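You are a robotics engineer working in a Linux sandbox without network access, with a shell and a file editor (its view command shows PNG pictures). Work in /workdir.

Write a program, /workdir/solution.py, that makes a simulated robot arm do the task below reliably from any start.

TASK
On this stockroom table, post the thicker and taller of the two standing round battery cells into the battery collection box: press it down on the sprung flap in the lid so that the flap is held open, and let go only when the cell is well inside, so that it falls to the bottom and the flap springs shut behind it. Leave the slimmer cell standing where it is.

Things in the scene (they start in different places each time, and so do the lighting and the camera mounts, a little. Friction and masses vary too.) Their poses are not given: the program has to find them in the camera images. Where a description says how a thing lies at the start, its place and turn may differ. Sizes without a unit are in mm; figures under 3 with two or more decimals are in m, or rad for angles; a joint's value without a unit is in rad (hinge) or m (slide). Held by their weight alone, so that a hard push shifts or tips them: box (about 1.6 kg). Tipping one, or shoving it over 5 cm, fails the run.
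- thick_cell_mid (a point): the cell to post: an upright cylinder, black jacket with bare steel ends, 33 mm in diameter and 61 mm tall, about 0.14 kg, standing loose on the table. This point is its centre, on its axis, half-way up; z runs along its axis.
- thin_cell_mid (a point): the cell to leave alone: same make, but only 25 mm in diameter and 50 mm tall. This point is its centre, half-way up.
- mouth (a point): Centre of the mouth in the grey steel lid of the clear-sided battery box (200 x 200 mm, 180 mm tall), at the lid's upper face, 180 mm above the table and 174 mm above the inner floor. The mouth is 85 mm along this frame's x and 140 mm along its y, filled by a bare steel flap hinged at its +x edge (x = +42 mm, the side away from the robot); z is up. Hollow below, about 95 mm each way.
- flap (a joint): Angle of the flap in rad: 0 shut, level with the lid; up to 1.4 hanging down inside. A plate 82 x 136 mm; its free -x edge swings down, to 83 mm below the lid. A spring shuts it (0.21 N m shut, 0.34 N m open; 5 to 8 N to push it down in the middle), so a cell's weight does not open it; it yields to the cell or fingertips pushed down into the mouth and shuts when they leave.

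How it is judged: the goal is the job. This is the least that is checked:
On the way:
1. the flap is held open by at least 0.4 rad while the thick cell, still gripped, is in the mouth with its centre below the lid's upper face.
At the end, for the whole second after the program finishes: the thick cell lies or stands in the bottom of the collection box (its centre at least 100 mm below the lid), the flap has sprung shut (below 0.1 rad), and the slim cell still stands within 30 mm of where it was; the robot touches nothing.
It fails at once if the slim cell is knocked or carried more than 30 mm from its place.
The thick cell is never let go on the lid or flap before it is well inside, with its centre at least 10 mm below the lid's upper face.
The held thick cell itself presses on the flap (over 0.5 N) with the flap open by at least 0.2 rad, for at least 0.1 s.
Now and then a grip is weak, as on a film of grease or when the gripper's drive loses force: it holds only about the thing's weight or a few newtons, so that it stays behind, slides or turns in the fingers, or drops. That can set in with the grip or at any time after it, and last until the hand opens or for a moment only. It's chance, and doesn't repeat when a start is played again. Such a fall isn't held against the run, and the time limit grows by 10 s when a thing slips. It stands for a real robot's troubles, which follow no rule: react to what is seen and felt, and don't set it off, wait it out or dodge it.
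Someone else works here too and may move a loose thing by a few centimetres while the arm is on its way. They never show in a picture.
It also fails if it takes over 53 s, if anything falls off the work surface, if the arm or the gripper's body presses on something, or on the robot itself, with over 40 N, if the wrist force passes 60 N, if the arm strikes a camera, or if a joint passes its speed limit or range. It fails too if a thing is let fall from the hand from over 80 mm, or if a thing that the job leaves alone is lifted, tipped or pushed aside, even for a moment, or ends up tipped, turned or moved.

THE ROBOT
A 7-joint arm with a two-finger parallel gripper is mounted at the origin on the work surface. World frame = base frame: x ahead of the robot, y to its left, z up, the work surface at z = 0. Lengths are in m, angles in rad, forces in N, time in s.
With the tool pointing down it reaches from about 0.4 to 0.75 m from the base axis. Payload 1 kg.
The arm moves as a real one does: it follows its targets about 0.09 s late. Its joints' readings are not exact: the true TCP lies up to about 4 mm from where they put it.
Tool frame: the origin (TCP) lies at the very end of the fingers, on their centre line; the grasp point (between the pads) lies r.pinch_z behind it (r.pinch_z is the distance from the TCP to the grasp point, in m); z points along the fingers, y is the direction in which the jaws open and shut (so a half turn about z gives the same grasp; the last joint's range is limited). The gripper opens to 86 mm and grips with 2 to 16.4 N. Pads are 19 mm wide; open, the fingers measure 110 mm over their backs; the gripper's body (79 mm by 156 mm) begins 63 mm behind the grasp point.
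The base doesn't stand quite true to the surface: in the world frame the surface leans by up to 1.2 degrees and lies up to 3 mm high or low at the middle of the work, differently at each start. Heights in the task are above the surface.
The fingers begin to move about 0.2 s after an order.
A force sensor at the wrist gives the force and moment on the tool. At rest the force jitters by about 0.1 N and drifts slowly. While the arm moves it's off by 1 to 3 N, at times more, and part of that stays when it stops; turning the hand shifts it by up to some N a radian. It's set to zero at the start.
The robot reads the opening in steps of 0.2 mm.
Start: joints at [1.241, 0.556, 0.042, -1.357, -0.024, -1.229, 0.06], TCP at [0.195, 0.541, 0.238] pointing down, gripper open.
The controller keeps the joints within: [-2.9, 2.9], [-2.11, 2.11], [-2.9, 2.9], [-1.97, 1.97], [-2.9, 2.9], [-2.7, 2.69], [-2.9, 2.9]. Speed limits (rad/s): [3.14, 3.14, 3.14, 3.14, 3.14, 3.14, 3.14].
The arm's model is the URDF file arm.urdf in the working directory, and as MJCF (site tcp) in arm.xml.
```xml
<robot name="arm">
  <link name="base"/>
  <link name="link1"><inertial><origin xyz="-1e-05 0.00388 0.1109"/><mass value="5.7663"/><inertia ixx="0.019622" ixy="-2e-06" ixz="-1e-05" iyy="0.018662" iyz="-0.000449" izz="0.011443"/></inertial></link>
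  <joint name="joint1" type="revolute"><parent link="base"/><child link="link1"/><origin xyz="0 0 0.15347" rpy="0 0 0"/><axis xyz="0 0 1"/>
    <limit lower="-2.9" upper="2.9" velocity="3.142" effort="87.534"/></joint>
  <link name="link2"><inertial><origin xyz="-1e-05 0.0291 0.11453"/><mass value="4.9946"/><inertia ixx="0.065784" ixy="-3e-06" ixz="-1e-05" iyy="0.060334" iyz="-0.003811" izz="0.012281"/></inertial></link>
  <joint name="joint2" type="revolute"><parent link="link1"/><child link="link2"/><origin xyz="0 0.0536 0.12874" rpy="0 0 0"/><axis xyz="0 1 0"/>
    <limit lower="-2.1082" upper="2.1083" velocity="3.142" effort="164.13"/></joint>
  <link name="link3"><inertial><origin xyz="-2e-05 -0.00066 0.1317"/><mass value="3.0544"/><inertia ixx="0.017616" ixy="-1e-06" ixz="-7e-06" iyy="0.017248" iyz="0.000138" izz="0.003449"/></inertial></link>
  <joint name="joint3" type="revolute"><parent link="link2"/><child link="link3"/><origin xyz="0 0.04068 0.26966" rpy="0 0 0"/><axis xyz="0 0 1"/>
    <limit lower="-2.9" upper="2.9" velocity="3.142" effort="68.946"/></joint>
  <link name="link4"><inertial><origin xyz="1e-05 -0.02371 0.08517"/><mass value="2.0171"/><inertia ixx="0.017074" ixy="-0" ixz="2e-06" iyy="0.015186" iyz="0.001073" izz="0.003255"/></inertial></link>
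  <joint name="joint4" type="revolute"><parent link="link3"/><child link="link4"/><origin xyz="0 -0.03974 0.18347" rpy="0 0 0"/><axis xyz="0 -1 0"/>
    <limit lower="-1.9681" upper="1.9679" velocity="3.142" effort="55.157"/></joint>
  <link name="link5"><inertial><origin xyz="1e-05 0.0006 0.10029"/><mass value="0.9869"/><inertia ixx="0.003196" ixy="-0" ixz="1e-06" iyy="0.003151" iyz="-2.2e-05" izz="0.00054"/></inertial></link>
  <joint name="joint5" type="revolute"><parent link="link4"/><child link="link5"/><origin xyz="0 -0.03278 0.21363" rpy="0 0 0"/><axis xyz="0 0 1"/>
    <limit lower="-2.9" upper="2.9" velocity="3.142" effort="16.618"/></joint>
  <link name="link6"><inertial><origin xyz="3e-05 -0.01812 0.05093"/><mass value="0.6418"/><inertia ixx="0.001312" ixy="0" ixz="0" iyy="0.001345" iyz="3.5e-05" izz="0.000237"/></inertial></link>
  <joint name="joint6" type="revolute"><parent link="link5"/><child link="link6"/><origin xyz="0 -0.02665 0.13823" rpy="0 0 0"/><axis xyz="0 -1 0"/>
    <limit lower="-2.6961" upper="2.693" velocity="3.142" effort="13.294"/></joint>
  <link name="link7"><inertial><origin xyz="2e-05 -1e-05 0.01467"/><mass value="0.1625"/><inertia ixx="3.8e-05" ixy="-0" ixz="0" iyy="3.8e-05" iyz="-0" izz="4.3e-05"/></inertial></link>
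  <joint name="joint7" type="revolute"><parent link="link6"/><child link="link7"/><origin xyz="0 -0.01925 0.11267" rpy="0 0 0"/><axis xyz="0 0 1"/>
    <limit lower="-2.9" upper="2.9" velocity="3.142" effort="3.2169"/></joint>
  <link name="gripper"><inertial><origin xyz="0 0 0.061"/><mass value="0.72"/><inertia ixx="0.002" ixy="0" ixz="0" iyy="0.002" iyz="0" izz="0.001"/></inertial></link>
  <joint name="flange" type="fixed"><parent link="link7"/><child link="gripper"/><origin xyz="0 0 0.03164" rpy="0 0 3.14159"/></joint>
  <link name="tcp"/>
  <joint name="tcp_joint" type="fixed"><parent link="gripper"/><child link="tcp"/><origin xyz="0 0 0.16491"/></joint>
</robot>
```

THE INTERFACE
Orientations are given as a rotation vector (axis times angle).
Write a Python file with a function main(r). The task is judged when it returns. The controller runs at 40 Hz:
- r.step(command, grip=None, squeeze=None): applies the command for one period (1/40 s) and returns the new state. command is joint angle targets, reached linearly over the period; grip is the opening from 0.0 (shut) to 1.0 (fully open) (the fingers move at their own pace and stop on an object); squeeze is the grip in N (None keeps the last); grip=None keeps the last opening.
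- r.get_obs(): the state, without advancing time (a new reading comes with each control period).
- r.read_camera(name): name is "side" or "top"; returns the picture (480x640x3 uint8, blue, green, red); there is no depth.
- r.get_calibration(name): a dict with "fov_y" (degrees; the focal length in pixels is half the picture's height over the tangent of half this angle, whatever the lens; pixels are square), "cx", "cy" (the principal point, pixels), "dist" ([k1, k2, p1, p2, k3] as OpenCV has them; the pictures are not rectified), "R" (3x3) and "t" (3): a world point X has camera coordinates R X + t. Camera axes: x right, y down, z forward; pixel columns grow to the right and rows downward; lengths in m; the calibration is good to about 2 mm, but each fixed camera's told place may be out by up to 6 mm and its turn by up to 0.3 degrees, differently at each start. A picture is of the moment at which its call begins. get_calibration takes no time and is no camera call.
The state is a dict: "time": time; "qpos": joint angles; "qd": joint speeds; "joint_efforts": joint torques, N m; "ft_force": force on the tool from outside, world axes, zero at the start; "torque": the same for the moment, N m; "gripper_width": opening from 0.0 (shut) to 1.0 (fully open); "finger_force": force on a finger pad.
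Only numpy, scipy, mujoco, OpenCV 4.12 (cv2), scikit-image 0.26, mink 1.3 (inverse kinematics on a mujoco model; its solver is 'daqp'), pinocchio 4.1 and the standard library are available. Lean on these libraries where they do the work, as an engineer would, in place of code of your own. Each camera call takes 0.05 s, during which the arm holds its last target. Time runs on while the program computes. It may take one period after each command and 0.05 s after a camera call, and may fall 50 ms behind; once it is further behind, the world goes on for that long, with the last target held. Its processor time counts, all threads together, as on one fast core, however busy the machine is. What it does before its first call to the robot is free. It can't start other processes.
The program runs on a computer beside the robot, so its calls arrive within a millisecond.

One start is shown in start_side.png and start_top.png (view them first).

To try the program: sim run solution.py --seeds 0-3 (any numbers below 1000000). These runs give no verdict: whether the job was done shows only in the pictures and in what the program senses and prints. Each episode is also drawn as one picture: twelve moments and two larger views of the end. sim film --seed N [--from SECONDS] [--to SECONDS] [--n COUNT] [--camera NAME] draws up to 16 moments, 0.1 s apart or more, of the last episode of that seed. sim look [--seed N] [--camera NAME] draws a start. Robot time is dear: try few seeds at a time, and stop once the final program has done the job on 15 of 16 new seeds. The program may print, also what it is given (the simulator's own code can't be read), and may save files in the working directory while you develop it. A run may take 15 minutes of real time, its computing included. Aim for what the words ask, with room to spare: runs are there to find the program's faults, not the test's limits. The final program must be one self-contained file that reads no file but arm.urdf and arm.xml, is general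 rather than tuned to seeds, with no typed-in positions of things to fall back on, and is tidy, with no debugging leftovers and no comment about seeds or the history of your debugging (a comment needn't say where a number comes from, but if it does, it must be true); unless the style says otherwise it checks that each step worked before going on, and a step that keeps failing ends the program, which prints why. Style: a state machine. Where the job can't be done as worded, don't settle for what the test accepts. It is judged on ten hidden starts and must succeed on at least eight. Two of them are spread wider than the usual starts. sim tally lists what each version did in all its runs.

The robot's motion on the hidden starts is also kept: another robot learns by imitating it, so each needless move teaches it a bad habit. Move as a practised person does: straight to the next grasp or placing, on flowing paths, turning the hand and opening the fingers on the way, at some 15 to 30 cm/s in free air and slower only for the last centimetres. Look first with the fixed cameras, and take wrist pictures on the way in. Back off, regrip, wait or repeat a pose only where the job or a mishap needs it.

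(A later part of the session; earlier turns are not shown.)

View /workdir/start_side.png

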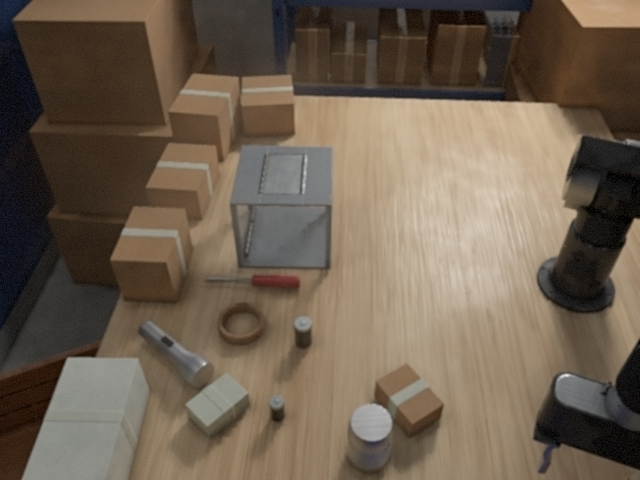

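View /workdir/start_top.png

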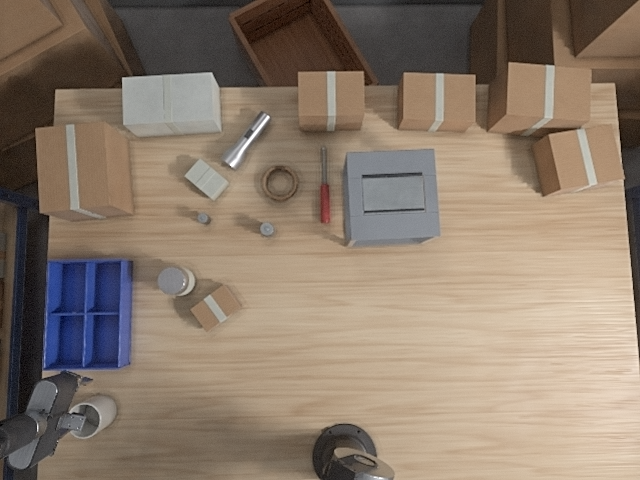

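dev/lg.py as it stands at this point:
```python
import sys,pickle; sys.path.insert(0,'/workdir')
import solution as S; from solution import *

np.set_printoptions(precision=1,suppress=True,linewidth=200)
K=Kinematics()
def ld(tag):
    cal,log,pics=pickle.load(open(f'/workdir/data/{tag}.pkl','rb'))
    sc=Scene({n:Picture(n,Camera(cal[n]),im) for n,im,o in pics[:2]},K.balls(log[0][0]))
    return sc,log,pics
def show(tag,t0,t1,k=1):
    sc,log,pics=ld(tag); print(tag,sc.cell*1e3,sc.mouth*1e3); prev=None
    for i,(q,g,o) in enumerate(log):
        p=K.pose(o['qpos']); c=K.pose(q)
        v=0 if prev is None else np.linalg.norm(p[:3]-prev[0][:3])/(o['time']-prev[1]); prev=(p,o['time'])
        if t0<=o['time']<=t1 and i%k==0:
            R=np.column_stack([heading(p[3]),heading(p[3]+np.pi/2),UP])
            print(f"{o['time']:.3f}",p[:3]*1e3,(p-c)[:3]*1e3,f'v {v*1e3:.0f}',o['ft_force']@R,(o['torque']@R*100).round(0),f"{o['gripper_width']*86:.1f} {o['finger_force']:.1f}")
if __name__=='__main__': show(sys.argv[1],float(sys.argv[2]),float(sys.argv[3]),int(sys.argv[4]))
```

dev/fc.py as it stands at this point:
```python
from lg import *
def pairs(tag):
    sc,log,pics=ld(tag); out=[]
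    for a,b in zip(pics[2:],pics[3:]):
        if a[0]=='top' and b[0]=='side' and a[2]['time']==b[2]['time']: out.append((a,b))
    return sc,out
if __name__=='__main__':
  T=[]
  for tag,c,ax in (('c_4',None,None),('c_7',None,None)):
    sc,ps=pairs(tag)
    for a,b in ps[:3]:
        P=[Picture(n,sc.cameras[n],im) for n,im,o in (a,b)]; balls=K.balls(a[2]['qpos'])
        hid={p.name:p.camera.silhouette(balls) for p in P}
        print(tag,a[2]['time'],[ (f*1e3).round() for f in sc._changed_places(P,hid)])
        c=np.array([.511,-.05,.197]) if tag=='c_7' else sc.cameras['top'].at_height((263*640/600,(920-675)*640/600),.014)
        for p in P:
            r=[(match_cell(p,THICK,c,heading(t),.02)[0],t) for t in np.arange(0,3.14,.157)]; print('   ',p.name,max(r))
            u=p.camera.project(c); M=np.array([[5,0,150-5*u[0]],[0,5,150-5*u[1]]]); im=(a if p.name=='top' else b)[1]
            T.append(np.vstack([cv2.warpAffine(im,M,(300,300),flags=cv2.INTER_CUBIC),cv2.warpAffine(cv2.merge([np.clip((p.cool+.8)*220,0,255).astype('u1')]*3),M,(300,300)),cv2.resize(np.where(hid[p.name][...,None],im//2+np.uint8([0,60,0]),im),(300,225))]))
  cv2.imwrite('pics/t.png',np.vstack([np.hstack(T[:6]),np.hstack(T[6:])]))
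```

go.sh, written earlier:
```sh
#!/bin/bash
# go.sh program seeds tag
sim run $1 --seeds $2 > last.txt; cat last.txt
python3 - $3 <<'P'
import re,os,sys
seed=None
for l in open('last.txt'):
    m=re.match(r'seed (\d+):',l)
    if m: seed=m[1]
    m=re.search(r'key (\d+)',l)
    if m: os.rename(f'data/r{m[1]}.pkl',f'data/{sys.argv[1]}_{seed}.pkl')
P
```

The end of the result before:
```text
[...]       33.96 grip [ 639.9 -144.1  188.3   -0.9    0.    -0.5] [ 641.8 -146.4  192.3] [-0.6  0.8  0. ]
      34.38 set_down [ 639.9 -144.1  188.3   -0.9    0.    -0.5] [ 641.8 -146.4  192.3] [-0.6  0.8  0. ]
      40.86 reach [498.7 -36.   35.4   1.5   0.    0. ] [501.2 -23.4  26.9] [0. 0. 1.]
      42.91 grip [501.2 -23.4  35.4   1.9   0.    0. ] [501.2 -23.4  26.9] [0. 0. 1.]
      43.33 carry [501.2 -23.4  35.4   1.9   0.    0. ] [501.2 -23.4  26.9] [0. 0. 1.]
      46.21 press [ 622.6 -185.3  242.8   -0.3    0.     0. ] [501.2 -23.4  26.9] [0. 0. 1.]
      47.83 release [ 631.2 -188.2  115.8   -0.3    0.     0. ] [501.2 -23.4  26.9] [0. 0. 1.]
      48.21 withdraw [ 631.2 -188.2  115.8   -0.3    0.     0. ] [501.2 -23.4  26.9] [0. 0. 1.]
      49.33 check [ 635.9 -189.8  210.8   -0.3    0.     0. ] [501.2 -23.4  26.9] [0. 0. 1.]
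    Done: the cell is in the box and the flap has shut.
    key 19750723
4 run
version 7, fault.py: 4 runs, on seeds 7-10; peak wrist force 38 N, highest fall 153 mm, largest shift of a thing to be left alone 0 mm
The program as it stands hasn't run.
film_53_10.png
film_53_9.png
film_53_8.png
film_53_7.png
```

```bash
cd /workdir; python3 dev/lg.py f_9 8.2 11.4 3; python3 dev/lg.py f_10 6.2 7.6 3; python3 - <<'E'
import sys; sys.path.insert(0,'dev')
from fc import *
class R:
    def __init__(s,o): s.o=o
    def get_obs(s): return s.o
sc,log,pics=ld('f_7'); sc.cell=np.array([.5252,.0395,.0309]); j=Job(R(log[-1][2]),K); j.scene=sc
print(sc.beside_box(sc.cell))
tip=sc.cell+UP*.0085
for yaw in (1.1,1.2,1.3,1.4,1.5,-1.8,-1.9):
  for p in (-.6,-.4,0,.4,.6):
    P=hand_points(np.array([[*tip,yaw,0,p]]),.064); b=np.maximum(sc.beside_box(P),P[...,2]-sc.mouth[2])[0]
    print(yaw,p,(b[:24].min()*1e3).round(1),(b[24:].min()*1e3).round(1),b[24:].argmin(),sc.crowding(P))
T=[]
for tag in('f_10',):
  sc,ps=pairs(tag)
  for a,b in [ps[0],ps[1],ps[4],ps[7]]:
    for n,im,o in (a,b):
        u=sc.cameras[n].project(sc.mouth); T.append(cv2.warpAffine(im,np.array([[3.5,0,225-3.5*u[0]],[0,3.5,200-3.5*u[1]]]),(450,400),flags=cv2.INTER_CUBIC))
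cv2.imwrite('pics/t.png',np.vstack([np.hstack(T[0::2]),np.hstack(T[1::2])]))
E
```

View /workdir/pics/t.png

```text
f_9 [399.  268.8  25.3] [ 524.8 -288.8  176.2]
8.250 [ 509.8 -290.   109. ] [ 2.4  3.3 -7.3] v 1 [-4.1  2.4  4.9] [65. 71. -2.] 46.0 1.9
8.325 [ 507.8 -290.2  110.3] [  0.4   3.1 -13.9] v 60 [-4.4  0.1  0.1] [20. 59. -3.] 46.0 1.8
8.400 [ 501.2 -291.6  116.1] [ -6.2   1.7 -18.4] v 137 [-8.7 -1.2 -3.8] [ -9. 129.  -6.] 46.0 3.2
8.475 [ 498.1 -292.8  125.8] [ -9.3   0.5 -20. ] v 148 [-9.8 -0.3 -2.4] [  7. 142.   4.] 46.0 3.5
8.550 [ 504.1 -291.1  134.8] [ -3.3   2.2 -22.1] v 128 [ -1.1  -3.2 -14.4] [-47.  32. -15.] 46.0 10.1
8.625 [ 505.5 -285.9  143.7] [ -1.9   7.4 -19.1] v 161 [  0.6   1.1 -17.2] [60. 14. 14.] 46.0 12.1
8.700 [ 503.9 -284.6  151.9] [-3.5  8.8 -7.7] v 88 [ -2.    3.9 -15.6] [87. 43.  3.] 46.0 12.9
8.775 [ 506.2 -290.2  154.8] [-1.2  3.1  1.7] v 80 [ -1.4  -1.7 -13.9] [-10.  61.  -2.] 46.0 15.2
8.850 [ 507.7 -293.6  153.9] [ 0.3 -0.3  8.4] v 26 [ -2.5  -3.1 -14. ] [-23. 106.   8.] 46.0 19.8
8.925 [ 510.3 -293.9  151.7] [ 2.3 -0.8 13.7] v 71 [-1.9 -1.6 -6.4] [ 25. 123.  25.] 46.0 24.6
9.000 [ 519.  -296.7  147.5] [ 9.  -4.  16.9] v 145 [ 4.5 -4.  -6.2] [-15. -77.  48.] 46.0 6.4
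9.075 [ 517.4 -296.8  140.9] [ 4.5 -4.9 16.6] v 93 [-1.2  0.5  3.7] [ 21. -25.   7.] 46.0 1.7
9.150 [ 517.7 -297.6  133.2] [ 1.9 -6.5 12.3] v 120 [-1.4 -1.6  4.7] [  3. -16.   1.] 46.0 1.7
9.225 [ 518.1 -295.7  126. ] [-0.6 -5.3  5.8] v 86 [-0.8 -2.8  2.2] [-19.  11.   4.] 46.0 1.0
9.300 [ 515.  -293.4  120.6] [-6.6 -3.7  0.4] v 64 [-5.  -1.1  1.4] [-1. 48.  6.] 46.0 1.2
9.375 [ 516.3 -292.8  119. ] [-8.2 -3.9 -1.1] v 10 [-5.6 -3.   0.4] [-40.  73.   8.] 46.0 2.1
9.450 [ 517.2 -292.4  118.7] [-10.2  -4.3  -1.5] v 25 [-7.3 -2.2 -0.3] [-17.  95.   9.] 46.0 2.5
9.525 [ 519.9 -291.1  118.3] [-10.5  -3.7  -1.9] v 48 [-7.4 -2.1 -0.6] [-16.  98.   4.] 46.0 2.7
9.600 [ 523.4 -289.7  118.5] [-9.6 -3.  -1.7] v 49 [-6.8 -0.9  0.1] [-3. 86. -0.] 46.0 2.4
9.675 [ 526.8 -288.8  118.6] [-7.6 -2.5 -1.6] v 48 [-6.8 -1.  -0.1] [-2. 92. -3.] 46.0 2.5
9.750 [ 530.2 -287.9  118.8] [-4.3 -1.6 -1.4] v 46 [-6.3 -1.4  0.3] [-5. 86. -3.] 46.0 2.4
9.825 [ 532.6 -287.2  119.6] [-2.  -0.9 -0.6] v 28 [-5.8 -1.3  0.7] [-3. 77. -4.] 46.0 2.2
9.900 [ 533.4 -286.9  120. ] [-1.1 -0.6 -0.1] v 6 [-5.8 -1.3  0.9] [-1. 78. -5.] 46.0 2.2
9.975 [ 533.4 -287.   120. ] [-1.  -0.6 -0.2] v 1 [-6.1 -1.2  0.5] [-0. 80. -3.] 46.0 2.2
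10.050 [ 533.4 -286.9  120.1] [ 1.7  0.1 -0.9] v 1 [-6.4 -1.2  0.4] [-2. 85. -4.] 46.0 2.3
10.125 [ 533.4 -287.   119.9] [ 5.3  1.  -4.2] v 2 [-6.1 -1.4  0.6] [-5. 80. -7.] 46.0 2.2
10.200 [ 532.9 -286.8  120.7] [ 5.1  1.3 -9.8] v 25 [-3.9 -4.4 -6.1] [-72.  62. -28.] 46.0 6.1
10.275 [ 531.  -283.5  121.8] [  3.3   4.5 -17.8] v 91 [  0.1  -4.4 -17.9] [-67.  30.  15.] 46.0 12.1
10.350 [ 524.3 -276.7  126.7] [ -3.4  11.4 -17. ] v 150 [ -2.7   1.2 -19.7] [47. 73. -3.] 46.0 14.1
10.425 [ 522.2 -275.7  134.2] [-5.5 12.3 -4.6] v 96 [ -4.8   4.2 -14.9] [131. 118.  31.] 46.0 15.5
10.500 [ 527.6 -281.2  136.1] [-0.1  6.8  4.8] v 124 [ -2.5  -2.4 -14.9] [-31.  68.  -7.] 46.0 12.9
10.575 [ 531.6 -285.4  134.2] [3.8 2.6 9.8] v 52 [ -1.1  -3.5 -16.8] [-55.  40.  -4.] 46.0 11.8
10.650 [ 533.  -285.5  130.2] [3.4 2.1 9.5] v 76 [ 0.8  3.  -7. ] [ 3. 26.  1.] 46.0 14.1
10.725 [ 534.7 -285.3  128.4] [2.3 1.5 8.3] v 17 [0.5 3.4 2.2] [-10. 121.   0.] 46.0 26.4
10.800 [ 535.5 -286.1  128.1] [1.1 0.2 7.9] v 23 [0.4 5.4 7.9] [ 41. 120.  -3.] 46.0 26.6
10.875 [ 536.8 -287.   127.7] [ 2.3 -0.7  7.6] v 11 [0.4 4.5 8.8] [ 41. 158. -19.] 46.0 31.6
10.950 [ 536.7 -287.   127.8] [ 2.2 -0.7  7.6] v 0 [-0.3  4.8  8.1] [ 42. 157. -16.] 46.0 30.2
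11.025 [ 536.7 -287.   127.7] [ 2.2 -0.7  7.6] v 1 [-0.2  4.9  8.1] [ 41. 156. -18.] 46.0 30.4
11.100 [ 536.7 -287.   127.8] [ 3.7 -0.3  7.3] v 1 [-0.1  5.   8.2] [ 42. 155. -17.] 46.0 30.3
11.175 [ 536.7 -287.1  127.8] [7.9 0.7 5. ] v 2 [0.3 5.4 8.4] [ 50. 148. -15.] 46.0 29.9
11.250 [ 536.2 -287.1  128. ] [ 8.4  0.9 -0.1] v 16 [1.9 3.3 5.7] [ 33. 109. -23.] 46.0 27.3
11.325 [ 533.9 -287.9  128.9] [ 6.2  0.2 -7.6] v 42 [ 0.6 -0.2 -7.5] [-17.  52.  -7.] 46.0 16.8
11.400 [ 528.7 -287.5  130.2] [  0.9   0.5 -13.3] v 102 [  0.2  -3.5 -18.7] [-49.  20.  14.] 46.0 12.0
f_10 [467.4 278.9  27.8] [ 633.1 -188.8  175.8]
6.217 [ 623.  -184.3  214.1] [0.4 1.  8.8] v 112 [ 0.9  1.  -1.2] [-4.  2. -1.] 32.8 16.4
6.292 [ 623.  -184.5  207.6] [0.4 0.8 9.7] v 67 [-0.   1.7  4.4] [ 9. 26. -1.] 32.8 16.4
6.367 [ 623.7 -184.7  202. ] [ 1.1  0.6 11.7] v 89 [-0.5  2.4  5.7] [14. 32.  0.] 32.8 16.4
6.442 [ 624.7 -185.3  194.2] [ 2.   0.  11.4] v 105 [0.7 1.7 6.1] [ 4.  9. -0.] 32.8 16.4
6.517 [ 623.5 -185.5  184.6] [ 0.8 -0.2  9.3] v 140 [1.7 1.6 0.4] [-5.  1. -1.] 37.6 0.0
6.592 [ 622.6 -185.2  176.8] [-0.4  0.2  9. ] v 77 [-0.4  2.5  5.1] [ 4. 26. -3.] 39.2 2.5
6.667 [ 623.6 -186.   171.2] [-0.7 -0.1 10.9] v 87 [-0.   1.3  6.2] [-4. 28.  0.] 32.2 2.7
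6.742 [ 625.2 -186.8  164.7] [-0.5 -0.4 11.7] v 70 [-0.4  3.1 21. ] [35. 83. -6.] 19.7 6.4
6.817 [ 628.5 -188.   164.5] [ 2.  -1.4 16. ] v 48 [-1.6  3.4 30.2] [ 33. 152.  -3.] 6.6 7.3
6.892 [ 630.5 -189.3  164.2] [ 3.8 -2.6 16.2] v 18 [-2.   4.1 38.2] [ 46. 195.  -2.] 1.4 5.7
6.967 [ 631.2 -190.6  164.1] [ 4.6 -3.9 16. ] v 35 [-1.1  2.  36.2] [ 10. 173.  -7.] 4.9 6.6
7.042 [ 631.7 -194.5  163.5] [ 5.1 -7.9 15.5] v 62 [ 1.4 -0.3 31.7] [-37. 114.  -9.] 16.4 7.5
7.117 [ 631.3 -199.8  162.2] [  4.7 -13.1  14.1] v 72 [ 3.6 -5.  23.4] [-104.   38.  -15.] 29.6 8.5
7.192 [ 630.1 -202.3  158.5] [  3.4 -15.7  10.2] v 83 [ 3.9 -5.7 10.9] [-97. -40. -10.] 43.1 3.8
7.267 [ 628.5 -200.   155.3] [  1.8 -13.3   5.3] v 33 [ 3.4 -6.1 13.1] [-103.   10.  -11.] 56.8 7.1
7.342 [ 628.  -198.5  155.6] [  1.4 -11.8   1.4] v 13 [ 2.6 -5.  13.2] [-91.   8. -12.] 62.4 7.0
7.417 [ 627.5 -198.1  155.7] [  0.8 -11.4  -5.6] v 21 [ 4.5 -4.  12.3] [-70. -38. -16.] 63.6 5.8
7.492 [ 625.2 -195.6  157.3] [ -1.5  -8.9 -13.5] v 67 [ 2.9 -2.8  7.8] [-66. -31.  -9.] 64.0 3.2
7.567 [ 622.3 -193.2  163. ] [ -4.4  -6.6 -18.8] v 108 [ 0.4 -3.2  5.1] [-82.   6.  -3.] 64.0 2.5
0.019398414391791532
1.1 -0.6 -15.1 -60.2 12 [inf]
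1.1 -0.4 -10.9 -50.0 12 [inf]
1.1 0 -0.3 -34.6 29 [inf]
1.1 0.4 0.4 -5.5 29 [inf]
1.1 0.6 1.4 14.6 29 [9.8]
1.2 -0.6 -11.1 -53.3 12 [inf]
1.2 -0.4 -6.9 -42.9 12 [inf]
1.2 0 3.9 -40.7 29 [inf]
1.2 0.4 4.7 -4.4 29 [inf]
1.2 0.6 5.7 16.0 29 [7.2]
1.3 -0.6 -6.8 -48.7 9 [inf]
1.3 -0.4 -2.5 -46.1 29 [inf]
1.3 0 8.3 -40.9 29 [inf]
1.3 0.4 9.1 -3.1 29 [inf]
1.3 0.6 10.1 17.5 29 [5.7]
1.4 -0.6 -7.6 -55.6 29 [inf]
1.4 -0.4 -3.3 -54.9 29 [inf]
1.4 0 6.8 -39.3 29 [inf]
1.4 0.4 7.6 -3.8 28 [inf]
1.4 0.6 8.6 16.7 28 [4.2]
1.5 -0.6 -9.6 -65.1 29 [inf]
1.5 -0.4 -5.4 -63.5 29 [inf]
1.5 0 3.6 -37.0 29 [inf]
1.5 0.4 4.4 -5.1 28 [inf]
1.5 0.6 5.3 15.3 28 [4.5]
-1.8 -0.6 10.5 38.7 24 [4.6]
-1.8 -0.4 9.6 23.3 24 [4.7]
-1.8 0 8.8 -6.7 22 [inf]
-1.8 0.4 -1.9 -33.4 20 [inf]
-1.8 0.6 -6.2 -48.7 15 [inf]
-1.9 -0.6 7.5 33.0 14 [6.2]
-1.9 -0.4 6.5 17.6 14 [5.9]
-1.9 0 5.8 -13.1 14 [inf]
-1.9 0.4 -5.1 -39.8 14 [inf]
-1.9 0.6 -9.4 -50.3 14 [inf]
```

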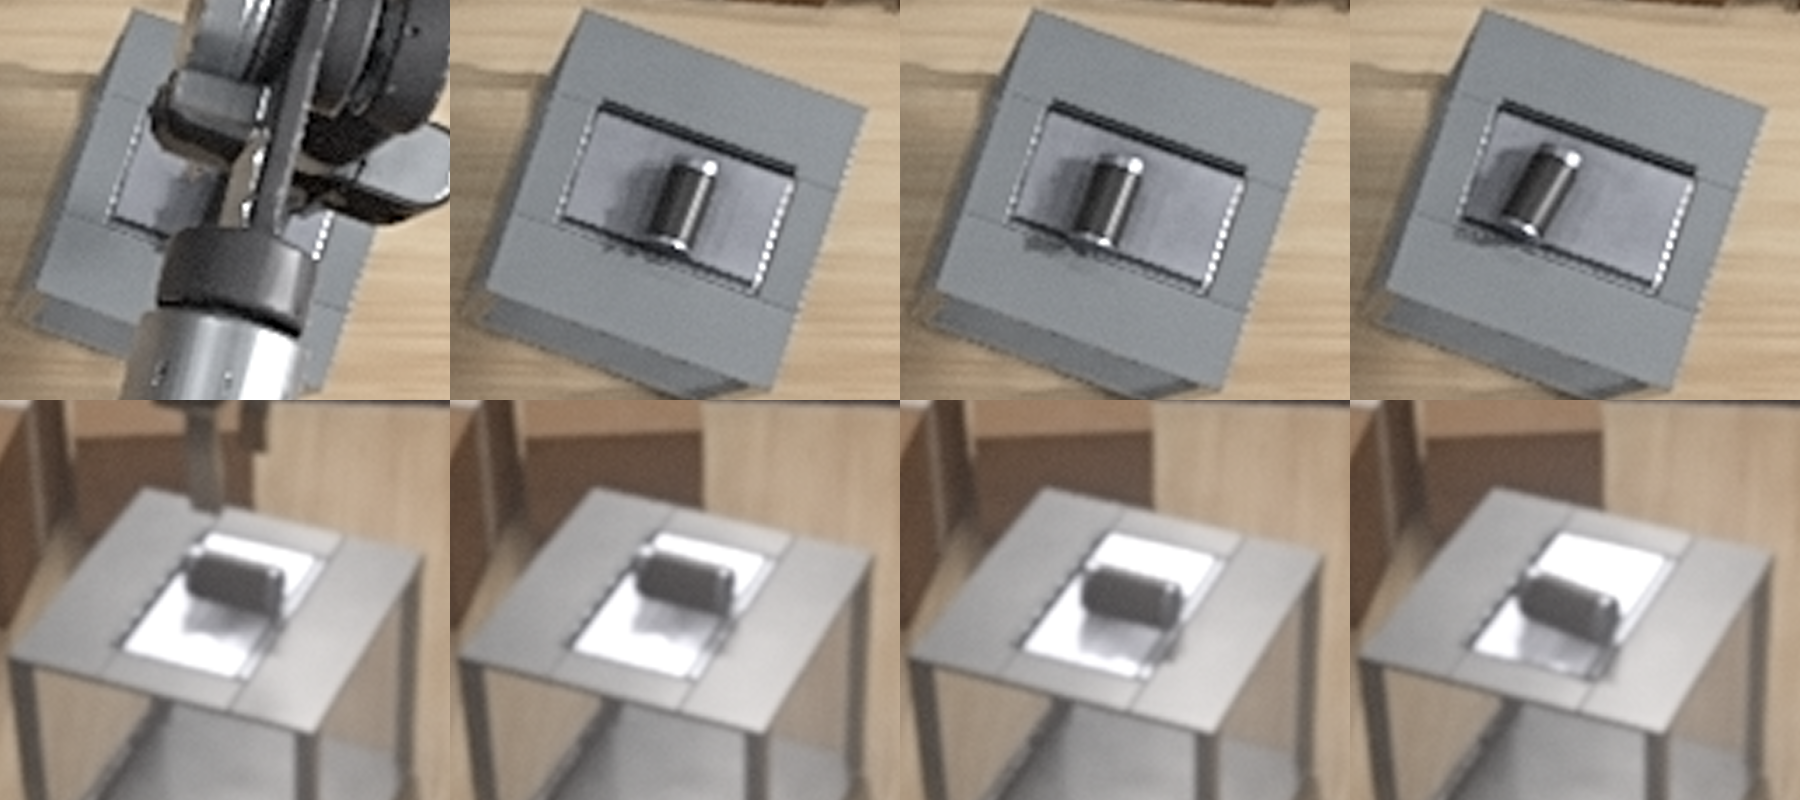

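```bash
cd /workdir && cat -n solution.py | sed -n 1,560p
```

```bash
cd /workdir && cat -n solution.py | sed -n 560,1100p
```

```bash
cd /workdir && cat fault.py faults.json go.sh; sim tally
```

```text
     1	"""Post the thick battery cell through the sprung flap of the collection box.
     2	
     3	The two fixed cameras find the cells and the box; their calibration is corrected against the
     4	robot's own base flange. A state machine (Job) then picks the thick cell up by its upper end,
     5	presses it through the flap, lets go deep inside and checks the result. A cell that slips is
     6	found again, stood up if it has fallen over, and gripped anew.
     7	"""
     8	import copy
     9	from collections import Counter, deque, namedtuple
    10	
    11	import cv2
    12	import mink
    13	import mujoco
    14	import numpy as np
    15	from scipy.optimize import least_squares
    16	from scipy.spatial.transform import Rotation
    17	
    18	cv2.setNumThreads(1)
    19	cv2.ipp.setUseIPP(False)  # with IPP, matching small templates is many times slower
    20	
    21	Size = namedtuple("Size", "radius height")
    22	THICK, SLIM = Size(0.0165, 0.061), Size(0.0125, 0.050)
    23	LID_HALF, LID_HEIGHT, MOUTH_HALF_Y = 0.100, 0.180, 0.070
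    24	LID_BARS = (0.044, -0.035)  # x of the dark bars along the flap's hinge and free edge
    25	FLANGE_RADIUS, FLANGE_CENTRE = 0.078, np.array([0.0, 0.0, 0.003])
    26	FLANGE_ARCS = {"top": (-70, 115), "side": (-20, 180)}  # degrees of its rim that each camera sees
    27	CAMERAS = ("top", "side")
    28	UP = np.array([0.0, 0.0, 1.0])
    29	X, Y, Z, YAW, ROLL, PITCH = range(6)
    30	
    31	
    32	class Failure(Exception):
    33	    """The job cannot go on; the message says why."""
    34	
    35	
    36	def heading(angle):
    37	    return np.array([np.cos(angle), np.sin(angle), 0.0])
    38	
    39	
    40	def bearing(point):
    41	    return np.arctan2(point[Y], point[X])
    42	
    43	
    44	def distance(point):
    45	    """Length of a vector seen from above."""
    46	    return np.hypot(point[..., X], point[..., Y])
    47	
    48	
    49	def within_reach(point):
    50	    """Whether a point lies in front of the robot and roughly at arm's length."""
    51	    return bool(0.25 < distance(point) < 0.85 and point[X] > 0.1)
    52	
    53	
    54	def span(half, step):
    55	    count = round(half / step)
    56	    return step * np.arange(-count, count + 1)
    57	
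    58	
    59	# ---------------------------------------------------------------- pictures
    60	
    61	class Camera:
    62	    def __init__(self, calibration):
    63	        self.focal = 240 / np.tan(np.radians(calibration["fov_y"]) / 2)
    64	        self.centre = np.array([calibration["cx"], calibration["cy"]])
    65	        self.dist = np.array(calibration["dist"], float)
    66	        self.rotation = np.array(calibration["R"], float)
    67	        self.position = -self.rotation.T @ np.array(calibration["t"], float)
    68	
    69	    def corrected(self, error):
    70	        """This camera shifted by error[:3] and turned by error[3:]."""
    71	        other = copy.copy(self)
    72	        other.position = self.position + error[:3]
    73	        other.rotation = cv2.Rodrigues(error[3:])[0] @ self.rotation
    74	        return other
    75	
    76	    def project(self, points):
    77	        local = (points - self.position) @ self.rotation.T
    78	        x, y = local[..., X] / local[..., Z], local[..., Y] / local[..., Z]
    79	        k1, k2, p1, p2, k3 = self.dist
    80	        r2 = x * x + y * y
    81	        scale = 1 + r2 * (k1 + r2 * (k2 + r2 * k3)) + 2 * (p1 * y + p2 * x)
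    82	        return self.focal * np.stack([x * scale + p2 * r2, y * scale + p1 * r2], -1) + self.centre
    83	
    84	    def at_height(self, pixel, z):
    85	        """The point at height z that is seen at the pixel."""
    86	        matrix = np.diag([self.focal, self.focal, 1.0])
    87	        matrix[:2, 2] = self.centre
    88	        flat = cv2.undistortPoints(np.array([[pixel]], float), matrix, self.dist).ravel()
    89	        ray = np.append(flat, 1.0) @ self.rotation
    90	        return self.position + ray * (z - self.position[Z]) / ray[Z]
    91	
    92	    def pixels_per_metre(self, point):
    93	        return self.focal / ((point - self.position) @ self.rotation[Z])
    94	
    95	    def shows(self, point, margin):
    96	        pixel = self.project(point)
    97	        return bool(np.all((pixel >= margin) & (pixel < np.array([640, 480]) - margin)))
    98	
    99	    def silhouette(self, balls):
   100	        """Mask of the pixels that (centre, radius) balls cover."""
   101	        mask = np.zeros((480, 640), np.uint8)
   102	        for centre, radius in balls:
   103	            scale = self.pixels_per_metre(centre)
   104	            if 0 < scale < 4000:
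   105	                cv2.circle(mask, [round(v) for v in self.project(centre)], round(radius * scale), 1, -1)
   106	        return mask > 0
   107	
   108	
   109	class Picture:
   110	    """A camera picture as log brightness (light) and log blue/red (cool). The latter is high on
   111	    steel, low on wood and nearly blind to shadows."""
   112	
   113	    def __init__(self, name, camera, bgr):
   114	        self.name, self.camera = name, camera
   115	        blue, green, red = cv2.split(bgr.astype(np.float32) + 8)
   116	        self.light = cv2.log((blue + green + red) / 3)
   117	        self.cool = cv2.log(blue / red)
   118	        self.warmth = red - blue
   119	
   120	    def sample(self, channel, points):
   121	        """A channel's values where world points (m, n, 3) are seen."""
   122	        pixels = self.camera.project(points).astype(np.float32)
   123	        return cv2.remap(channel, pixels, None, cv2.INTER_LINEAR, borderMode=cv2.BORDER_REPLICATE)
   124	
   125	    def off_wood(self):
   126	        """How much cooler each pixel is than the table top, which fills most of the picture's middle."""
   127	        wood = np.median(self.cool[150:400:4, 150:500:4])
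   128	        small = cv2.resize(self.cool, None, fx=0.25, fy=0.25, interpolation=cv2.INTER_AREA)
   129	        local = cv2.medianBlur(np.clip(128 + 200 * (small - wood), 0, 255).astype(np.uint8), 25)
   130	        local = np.clip((local.astype(np.float32) - 128) / 200, -0.05, 0.08)
   131	        return cv2.GaussianBlur(self.cool, (0, 0), 1.0) - wood - cv2.resize(local, (640, 480))
   132	
   133	
   134	def spots(channel, size):
   135	    """Response of a channel to spots some `size` pixels in radius."""
   136	    return cv2.GaussianBlur(channel, (0, 0), size) - cv2.GaussianBlur(channel, (0, 0), 2.5 * size)
   137	
   138	
   139	def peaks(response, least):
   140	    """Pixels of a response's local maxima, the strongest first."""
   141	    rows, cols = np.nonzero((response == cv2.dilate(response, np.ones((9, 9)))) & (response > least))
   142	    return np.column_stack([cols, rows])[np.argsort(-response[rows, cols])]
   143	
   144	
   145	def find_flange(picture):
   146	    """Pixel of the centre of the robot's base flange, a grey disc on warm wood."""
   147	    rim = np.array([heading(a) for a in np.radians(np.linspace(*FLANGE_ARCS[picture.name], 40))])
   148	    warmth = cv2.GaussianBlur(picture.warmth, (0, 0), 0.7)
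   149	    best = FLANGE_CENTRE
   150	    for half, step in ((0.024, 0.002), (0.002, 0.0005)):
   151	        centres = best + np.array([(x, y, 0) for x in span(half, step) for y in span(half, step)])
   152	        outside, inside = (picture.sample(warmth, centres[:, None] + rim * (FLANGE_RADIUS + d))
   153	                           for d in (0.002, -0.002))
   154	        best = centres[np.argmax((outside - inside).mean(axis=1))]
   155	    return picture.camera.project(best)
   156	
   157	
   158	def lid_template(step):
   159	    """The lid seen from above at `step` metres a pixel, rows along its x. The channels weigh edges
   160	    across x, edges across y, the dark bars, and (against it) wood inside the outline."""
   161	    x, y = np.meshgrid(*[span(LID_HALF + 0.004, step)] * 2, indexing="ij")
   162	
   163	    def lines(across, along, places, half):
   164	        weights = sum(np.maximum(1 - abs(across - p) / step, 0) for p in places) * (abs(along) < half)
   165	        return weights / weights.sum()
   166	
   167	    sides = (-LID_HALF, LID_HALF)
   168	    border = abs(np.maximum(abs(x), abs(y)) - LID_HALF + 0.012) < 0.008
   169	    return np.dstack([0.4 * lines(x, y, sides, LID_HALF),
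   170	                      0.4 * lines(y, x, sides, LID_HALF) + 0.1 * lines(y, x, (-MOUTH_HALF_Y, MOUTH_HALF_Y), 0.035),
   171	                      0.5 * lines(x, y, LID_BARS, MOUTH_HALF_Y - 0.002),
   172	                      -1.0 * border / border.sum()]).astype(np.float32)
   173	
   174	
   175	def best_lid_pose(picture, centre, yaws, reach, step):
   176	    """The best (score, centre, yaw) of the lid on a grid around a guess."""
   177	    template = lid_template(step)
   178	    offsets = span((len(template) // 2) * step + reach, step)
   179	    wide = span(1.42 * offsets[-1], step)
   180	    x, y = np.meshgrid(wide, wide, indexing="ij")
   181	    plan = picture.sample(cv2.merge([picture.light, 2 * picture.cool]), centre + np.dstack([x, y, 0 * x]))
   182	    grey = np.median(plan[np.hypot(x, y) < 0.07][:, 1])
   183	    gap, bar_gap = round(0.003 / step), round(0.008 / step)
   184	    fits = []
   185	    for yaw in yaws:
   186	        turn = cv2.getRotationMatrix2D(((len(wide) - 1) / 2,) * 2, -np.degrees(yaw), 1.0)
   187	        turn[:, 2] -= (len(wide) - len(offsets)) / 2
   188	        view = cv2.warpAffine(plan, turn, (len(offsets),) * 2)
   189	        light, cool = cv2.split(view)
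   190	        edges = [cv2.magnitude(*cv2.split(np.roll(view, gap, k) - np.roll(view, -gap, k))) for k in (0, 1)]
   191	        bars = np.minimum(np.roll(light, bar_gap, 0), np.roll(light, -bar_gap, 0)) - light
   192	        features = np.tanh(2 * cv2.merge([*edges, bars, np.maximum(grey - cool - 0.3, 0)]))
   193	        _, score, _, (col, row) = cv2.minMaxLoc(cv2.matchTemplate(features, template, cv2.TM_CCORR))
   194	        along, across = offsets[np.array([row, col]) + len(template) // 2]
   195	        fits.append((score, centre + along * heading(yaw) + across * heading(yaw + np.pi / 2), yaw))
   196	    return max(fits, key=lambda fit: fit[0])
   197	
   198	
   199	def fit_lid(picture, centre, yaw, reach, turn):
   200	    """The best (score, centre, yaw) of the lid within reach and turn of a guess, coarse to fine."""
   201	    _, centre, yaw = best_lid_pose(picture, centre, yaw + span(turn, 0.06), reach, 0.004)
   202	    return best_lid_pose(picture, centre, yaw + span(min(turn, 0.045), 0.015), 0.006, 0.0015)
   203	
   204	
   205	def find_lid(top):
   206	    """Search the top picture for the lid: (score, centre, yaw), its x pointing away from the robot."""
   207	    grey = ((top.off_wood() > 0.16) & (top.cool < 0.45)).astype(np.uint8)
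   208	    grey = cv2.morphologyEx(grey, cv2.MORPH_CLOSE, np.ones((7, 7)))
   209	    cores = (cv2.distanceTransform(grey, cv2.DIST_L2, 5) > 35).astype(np.uint8)
   210	    guesses = [top.camera.at_height(c, LID_HEIGHT) for c in cv2.connectedComponentsWithStats(cores)[3][1:]]
   211	    fits = [fit_lid(top, guess, bearing(guess) / 2, 0.04, 1.3) for guess in guesses if within_reach(guess)]
   212	    if not any(fit[0] > 0.5 for fit in fits):
   213	        raise Failure("the collection box is not to be seen")
   214	    return max(fits, key=lambda fit: fit[0])
   215	
   216	
   217	def cell_outline(camera, size, centre, axis):
   218	    """Pixel polygons of a cell: all of it, its jacket, the steel end toward the camera, and what faces up."""
   219	    axis = axis if axis @ (camera.position - centre) > 0 else -axis
   220	    across = np.cross(axis, heading(0.0) if axis[Z] else UP)
   221	    angles = np.linspace(0, 2 * np.pi, 24, endpoint=False)[:, None]
   222	    spokes = np.cos(angles) * across + np.sin(angles) * np.cross(axis, across)
   223	    near, near_band, far_band, far = (camera.project(centre + size.radius * spokes + axis * d)
   224	                                      for d in np.array([1, 1, -1, -1]) * size.height / 2 + (0, -0.003, 0.003, 0))
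   225	    upper = spokes[:, Z] > 0.3
   226	    parts = (near, far), (near_band, far_band), (near, near_band), (near,) if axis[Z] else (near[upper], far[upper])
   227	    return [cv2.convexHull(np.vstack(rims).astype(np.float32))[:, 0] for rims in parts]
   228	
   229	
   230	def match_cell(picture, size, centre, axis, reach, avoid=None):
   231	    """Match a drawn cell (a dark jacket, and cool where it faces up) within reach of a guess, at the
   232	    guess's height and away from a point to avoid. Returns the correlation and the centre found."""
   233	    camera = picture.camera
   234	    if not camera.shows(centre + axis * size.height / 2, 4):
   235	        return 0.0, centre
   236	    polygons = cell_outline(camera, size, centre, axis)
   237	    corner = np.floor(polygons[0].min(axis=0)).astype(int) - 5
   238	    width, height = np.ceil(polygons[0].max(axis=0)).astype(int) + 6 - corner
   239	    shapes = []
   240	    for polygon in polygons:
   241	        fine = np.zeros((4 * height, 4 * width), np.float32)
   242	        cv2.fillConvexPoly(fine, np.round(16 * (4 * (polygon - corner) + 1.5)).astype(np.int32), 1.0, shift=4)
   243	        shapes.append(cv2.resize(fine, (width, height), interpolation=cv2.INTER_AREA))
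   244	    body, jacket, end, upper = shapes
   245	    jacket *= 1 - end
   246	    on_wood = centre[Z] < LID_HEIGHT / 2  # against the grey lid the cell has no colour of its own
   247	    template = cv2.merge([cv2.GaussianBlur(-0.9 * jacket, (0, 0), 0.8),
   248	                          cv2.GaussianBlur((0.8 * upper + 0.1 * body) * on_wood, (0, 0), 1.2)])
   249	    near = cv2.dilate(body, cv2.getStructuringElement(cv2.MORPH_ELLIPSE, (9, 9)))
   250	    near[max(480 - corner[Y], 0):] = 0
   251	    steel = np.maximum(cv2.dilate(end, np.ones((3, 3))), body - jacket)  # it may be bright or dark
   252	    weight = cv2.merge([near * (1 - steel), near])
   253	
   254	    pad = int(np.ceil(reach * camera.pixels_per_metre(centre))) + 1
   255	    window = np.ix_(np.clip(corner[Y] + np.arange(-pad, height + pad), 0, 479),
   256	                    np.clip(corner[X] + np.arange(-pad, width + pad), 0, 639))
   257	    seen = cv2.merge([picture.light[window], 2 * picture.cool[window]])
   258	    scores = cv2.matchTemplate(seen - seen.mean(axis=(0, 1)), template, cv2.TM_CCOEFF_NORMED, mask=weight)
   259	    scores = np.nan_to_num(scores, nan=0.0, posinf=0.0, neginf=0.0)
   260	    if avoid is not None:
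   261	        offset = camera.project(avoid) - camera.project(centre) + pad
   262	        cv2.circle(scores, [round(v) for v in offset], round(0.02 * camera.pixels_per_metre(avoid)), 0.0, -1)
   263	    _, score, _, (col, row) = cv2.minMaxLoc(scores[1:-1, 1:-1])
   264	    around = scores[row:row + 3, col:col + 3]
   265	    fraction = [np.clip((a - c) / min(2 * (a - 2 * b + c), -1e-6), -0.5, 0.5) for a, b, c in (around[1], around[:, 1])]
< truncated lines 266-321 >
...me]
   322	        self.first = pictures
   323	        self.hidden_at_first = {name: camera.silhouette(arm_balls) for name, camera in self.cameras.items()}
   324	        self.free = {name: self._free_space(picture) for name, picture in pictures.items()}
   325	
   326	    def _adjust(self, told, flange, sightings):
   327	        """Solve for both cameras' errors, the table's plane and the places of the sighted things
   328	        (pixels, height above the table) together. Returns the places."""
   329	        guesses = np.array([told["top"].at_height(pixels["top"], z)[:Z] for pixels, z in sightings])
   330	        self.middle = guesses.mean(axis=0)
   331	        camera_spread, plane_spread = np.repeat([0.003, 0.002], 3), np.array([0.009, 0.009, 0.0025])
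   332	        pixel_spread = {"top": 0.4, "side": 0.7}
   333	
   334	        def apply(x):
   335	            self.cameras = {name: told[name].corrected(error * camera_spread)
   336	                            for name, error in zip(CAMERAS, x[:12].reshape(2, 6))}
   337	            self.plane = x[12:15] * plane_spread
   338	            places = guesses + 0.001 * x[15:].reshape(-1, 2)
   339	            return [np.append(xy, self.table(xy) + z) for xy, (_, z) in zip(places, sightings)]
   340	
   341	        def residuals(x):
   342	            seen = zip([FLANGE_CENTRE, *apply(x)], [flange, *(pixels for pixels, _ in sightings)])
   343	            misses = [(self.cameras[name].project(point) - pixel) / pixel_spread[name]
   344	                      for point, pixels in seen for name, pixel in pixels.items()]
   345	            return np.concatenate([x[:15], *misses])
   346	
   347	        return apply(least_squares(residuals, np.zeros(15 + guesses.size), loss="soft_l1", f_scale=2.0, ftol=1e-4).x)
   348	
   349	    def _free_space(self, picture):
   350	        """Each pixel's distance to the nearest one that shows neither bare table nor a cell."""
   351	        things = (abs(picture.off_wood()) > 0.09).astype(np.uint8)
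   352	        things = cv2.morphologyEx(things, cv2.MORPH_OPEN, np.ones((3, 3)))
   353	        things = cv2.morphologyEx(things, cv2.MORPH_CLOSE, np.ones((5, 5)))
   354	        for size, centre in ((THICK, self.cell), (SLIM, self.slim)):
   355	            outline = np.round(cell_outline(picture.camera, size, centre, UP)[0]).astype(np.int32)
   356	            cv2.fillConvexPoly(things, outline, 0)
   357	            cv2.polylines(things, [outline], True, 0, 5)
   358	        things[[0, -1]] = things[:, [0, -1]] = 1
   359	        return cv2.distanceTransform(1 - things, cv2.DIST_L2, 3)
   360	
   361	    @property
   362	    def standing(self):
   363	        return bool(self.axis[Z])
   364	
   365	    def table(self, point):
   366	        """Height of the table top under a point."""
   367	        return self.plane[:2] @ (point[:Z] - self.middle) + self.plane[2]
   368	
   369	    def box_axes(self):
   370	        return np.array([heading(self.box_yaw), heading(self.box_yaw + np.pi / 2), UP])
   371	
   372	    def beside_box(self, points):
   373	        """How far points lie outside the box's outline; negative over it."""
   374	        return abs((points - self.mouth) @ self.box_axes()[:Z].T).max(axis=-1) - LID_HALF
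   375	
   376	    def behind_box(self, camera, point, height):
   377	        """Whether the line from a point on the table to a camera meets the box at a height."""
   378	        ray = camera.position - point
   379	        return bool(point[Z] < height and self.beside_box(point + ray * (height - point[Z]) / ray[Z]) < 0.005)
   380	
   381	    def crowding(self, points):
   382	        """A cost, for each set of points in (m, n, 3), of how near they come to things other than the
   383	        thick cell; infinite if they touch the box or the slim cell. Other clutter can fill a point only
   384	        if both cameras see clutter all the way down from it."""
   385	        middle = points.mean(axis=(0, 1))
   386	        clutter = np.max([picture.sample(self.free[name], points * (1, 1, share)) / picture.camera.pixels_per_metre(middle)
   387	                          for name, picture in self.first.items() for share in (1.0, 0.5, 0.1)], axis=0)
   388	        box = np.maximum(self.beside_box(points), points[..., Z] - self.mouth[Z])
   389	        slim = np.maximum(distance(points - self.slim) - SLIM.radius, points[..., Z] - self.slim[Z] - SLIM.height / 2)
   390	        solid = np.minimum(box, slim)
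   391	        costs = (points[..., Z] < CLUTTER_HEIGHT) * np.exp(-clutter / 0.005) + 3 * np.exp(-abs(solid) / 0.005)
   392	        return np.where(solid.min(axis=1) > 0.001, costs.sum(axis=1), np.inf)
   393	
   394	    def follow_cells(self, picture):
   395	        """Update both cells from one picture. True if the thick one was seen."""
   396	        def sighting(size, rival_size, centre, axis, avoid):
   397	            _, found = match_cell(picture, size, centre, axis, 0.065, avoid)
   398	            score, found = match_cell(picture, size, found, axis, 0.002)
   399	            rival_score, _ = match_cell(picture, rival_size, found, axis, 0.005)
   400	            seen = score > max(SURE, rival_score)
   401	            return seen, found if seen and distance(found - centre) > MOVED else centre
   402	
   403	        seen, self.cell = sighting(THICK, SLIM, self.cell, self.axis, self.slim)
   404	        _, self.slim = sighting(SLIM, THICK, self.slim, UP, self.cell)
   405	        return seen
   406	
   407	    def follow_box(self, picture):
   408	        """Update the box from one picture. True if it fits clearly better in a new place."""
   409	        stays, _, _ = best_lid_pose(picture, self.mouth, [self.box_yaw], 0.004, 0.004)
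   410	        score, centre, yaw = best_lid_pose(picture, self.mouth, self.box_yaw + span(0.3, 0.06), 0.06, 0.004)
   411	        moved = score > max(stays + 0.1, 0.75 * self.lid_scores[picture.name])
   412	        if moved:
   413	            _, self.mouth, self.box_yaw = fit_lid(picture, centre, yaw, 0.004, 0.045)
   414	        return moved
   415	
   416	    def find_cell(self, pictures, arm_balls):
   417	        """Look for the thick cell, standing or lying, on the table or the lid. True if it was found."""
   418	        hidden = {picture.name: picture.camera.silhouette(arm_balls) for picture in pictures}
   419	
   420	        def sees(picture, point):
   421	            col, row = np.round(picture.camera.project(point)).astype(int)
   422	            return (picture.camera.shows(point, 8) and not hidden[picture.name][row, col]
   423	                    and not self.behind_box(picture.camera, point, self.mouth[Z]))
   424	
   425	        def rate(foot, axis, reach):
   426	            centre, scores = foot + UP * (THICK.height / 2 if axis[Z] else THICK.radius), []
   427	            for picture in pictures:
   428	                if sees(picture, centre):
   429	                    score, found = match_cell(picture, THICK, centre, axis, 0.004 if scores else reach)
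   430	                    centre = (centre + found) / 2 if scores else found
   431	                    scores.append(score)
   432	            if not scores or distance(centre - self.slim) < 0.025:
   433	                return 0.0, centre, axis
   434	            # One view alone can mislead, above all on the lid, where colour does not tell standing from lying.
   435	            doubt = 0.0 if len(scores) > 1 else 0.35 if self.beside_box(centre) < 0 else 0.15
   436	            return np.mean(scores) - doubt, centre, axis
   437	
   438	        axes = [UP] + [heading(a) for a in np.linspace(0, np.pi, 10, endpoint=False)]
   439	        fits = [rate(foot, axis, 0.022) for foot in self._changed_places(pictures, hidden) for axis in axes]
   440	        score, centre, axis = max(fits, key=lambda fit: fit[0])
   441	        if not axis[Z]:
   442	            fits = [rate(centre - UP * THICK.radius, heading(bearing(axis) + a), 0.005) for a in span(0.2, 0.05)]
   443	            score, centre, axis = max(fits, key=lambda fit: fit[0])
   444	        if score > FOUND:
   445	            self.cell, self.axis = centre, axis
   446	        return score > FOUND
   447	
   448	    def _changed_places(self, pictures, hidden):
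   449	        """Points on the table or the lid where the thick cell has been, or something like it has appeared."""
   450	        points = [self.cell, self.cell_at_first]
   451	        for picture in pictures:
   452	            first, compared = self.first[picture.name], ~(hidden[picture.name] | self.hidden_at_first[picture.name])
   453	            change = spots((first.light - picture.light + picture.cool - first.cool) * compared, 3.5) * compared
   454	            seen = []
   455	            for pixel in peaks(change, 0.1):
   456	                on_lid, on_table = (picture.camera.at_height(pixel, z + 0.02) for z in (self.mouth[Z], self.plane[2]))
   457	                seen += [on_lid] * int(self.beside_box(on_lid) < 0)
   458	                seen += [on_table] * int(self.beside_box(on_table) > 0 and within_reach(on_table))
   459	            points += seen[:7]
   460	        feet = []
   461	        for point in points:
   462	            foot = np.append(point[:Z], self.mouth[Z] if self.beside_box(point) < 0 else self.table(point))
   463	            if all(distance(foot - other) > 0.012 for other in feet):
   464	                feet.append(foot)
   465	        return feet
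   466	
   467	    def something_new_in_box(self, before, after):
   468	        """Whether something of a cell's size has appeared on the box's floor between two pictures."""
   469	        floor = np.array([[(x, y, 0.02 - LID_HEIGHT) for x in span(0.084, 0.004)] for y in span(0.084, 0.004)])
   470	        change = spots(before.light - after.light, 4.0)
   471	        return after.sample(change, self.mouth + floor @ self.box_axes()).max() > 0.12
   472	
   473	
   474	# ---------------------------------------------------------------- the arm
   475	
   476	PERIOD, PICTURE_TIME = 0.025, 0.05
   477	FULL_OPENING, SQUEEZE = 0.086, 16.4
   478	FAST, NEAR, PRESSING, FEELING = 0.28, 0.15, 0.10, 0.03  # m/s
   479	TURN_RATE, JOINT_RATE = 1.2, 2.4  # rad/s
   480	
   481	# Points on the hand in the tool frame, with a little to spare: the body's lower and upper face, the
   482	# housing on its -x side, and the wrist with room for its motor, which sticks out to one side.
   483	BODY = np.array([(x, y, z) for x in (-0.026, 0.026) for y in span(0.081, 0.027) for z in (-0.074, -0.13)]
   484	                + [(-0.06, y, -0.085) for y in (-0.015, 0.015)]
   485	                + [radius * heading(a) - UP * back for a in np.arange(10) * np.pi / 5
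   486	                   for radius, back in ((0.045, 0.2), (0.06, 0.31), (0.12, 0.31))])
   487	
   488	Stroke = namedtuple("Stroke", "start duration ramp change")
   489	
   490	
   491	def hand_rotation(pose):
   492	    """Fingers down, tool x along the heading yaw, tilted by pitch about the jaws' axis."""
   493	    return Rotation.from_euler("ZXY", pose[..., YAW:]).as_matrix() * (1, -1, -1)
   494	
   495	
   496	def hand_points(poses, opening):
   497	    """Points on the hand at each of some poses, including where the fingers pass as they start to shut."""
   498	    fingers = [(x, side * (opening / 2 + y), z) for x in (-0.01, 0.01) for side in (-1, 1)
   499	               for y in (-0.008, 0.002, 0.013) for z in (0, -0.03)]
   500	    return poses[:, None, :YAW] + np.vstack([fingers, BODY]) @ hand_rotation(poses).transpose(0, 2, 1)
   501	
   502	
   503	def progress(stroke, time):
   504	    """Share of a stroke done at a time: it speeds up smoothly, cruises and slows down again."""
   505	    def speeding_up(t):
   506	        t = max(t, 0.0)
   507	        if t > stroke.ramp:
   508	            return t - stroke.ramp / 2
   509	        return (t - stroke.ramp / np.pi * np.sin(np.pi * t / stroke.ramp)) / 2
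   510	
   511	    cruise, t = stroke.duration - stroke.ramp, time - stroke.start
   512	    return (speeding_up(t) - speeding_up(t - cruise)) / cruise
   513	
   514	
   515	class Kinematics:
   516	    def __init__(self):
   517	        self.model = mujoco.MjModel.from_xml_path("arm.xml")
   518	        self.data = mujoco.MjData(self.model)
   519	        self.configuration = mink.Configuration(self.model)
   520	        self.hand = mink.FrameTask("tcp", "site", position_cost=1.0, orientation_cost=0.3, lm_damping=1.0)
   521	        elbow_up = mink.PostureTask(self.model, cost=[0, 0, 0.003, 0, 0, 0, 0])
   522	        elbow_up.set_target(np.zeros(7))
   523	        self.tasks = [self.hand, elbow_up, mink.DampingTask(self.model, 0.015)]
   524	        self.limits = [mink.ConfigurationLimit(self.model, gain=0.5, min_distance_from_limits=0.04)]
   525	
   526	    def pose(self, joints):
   527	        self.data.qpos[:] = joints
   528	        mujoco.mj_kinematics(self.model, self.data)
   529	        turn = Rotation.from_matrix(self.data.site_xmat[0].reshape(3, 3) * (1, -1, -1))
   530	        return np.concatenate([self.data.site_xpos[0], turn.as_euler("ZXY")])
   531	
   532	    def balls(self, joints):
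   533	        """(centre, radius) balls that cover the arm and the hand."""
   534	        hand = hand_points(self.pose(joints)[None], FULL_OPENING)[0]
   535	        links = zip(self.data.xpos[1:-1], self.data.xpos[2:], (0.1, 0.12, 0.12, 0.09, 0.08, 0.07, 0.04))
   536	        return ([(centre, radius) for a, b, radius in links for centre in np.linspace(a, b, 5)]
   537	                + [(point, 0.016) for point in hand])
   538	
   539	    def solve(self, pose, joints):
   540	        """Joints near the given ones for a pose, and how far they miss it."""
   541	        self.configuration.update(joints)
   542	        self.hand.set_target(mink.SE3.from_rotation_and_translation(mink.SO3.from_matrix(hand_rotation(pose)), pose[:YAW]))
   543	        for _ in range(2):
   544	            velocity = mink.solve_ik(self.configuration, self.tasks, 1.0, "daqp", limits=self.limits)
   545	            self.configuration.integrate_inplace(velocity, 1.0)
   546	        error = self.hand.compute_error(self.configuration)
   547	        return self.configuration.q, np.linalg.norm(error * (1, 1, 1, 0.2, 0.2, 0.2))
   548	
   549	    def can_follow(self, poses, joints):
   550	        """Whether the hand can go along the straight lines through some poses."""
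   551	        for start, end in zip(poses, poses[1:]):
   552	            for pose in np.linspace(start, end, 12)[1:]:
   553	                joints, miss = self.solve(pose, joints)
   554	                if miss > 0.015:
   555	                    return False
   556	        return self.solve(poses[-1], joints)[1] < 0.003
   557	
   558	
   559	class Arm:
   560	    """Moves the hand (x, y, z, yaw, roll, pitch) as a sum of smooth strokes. Strokes may overlap,
```

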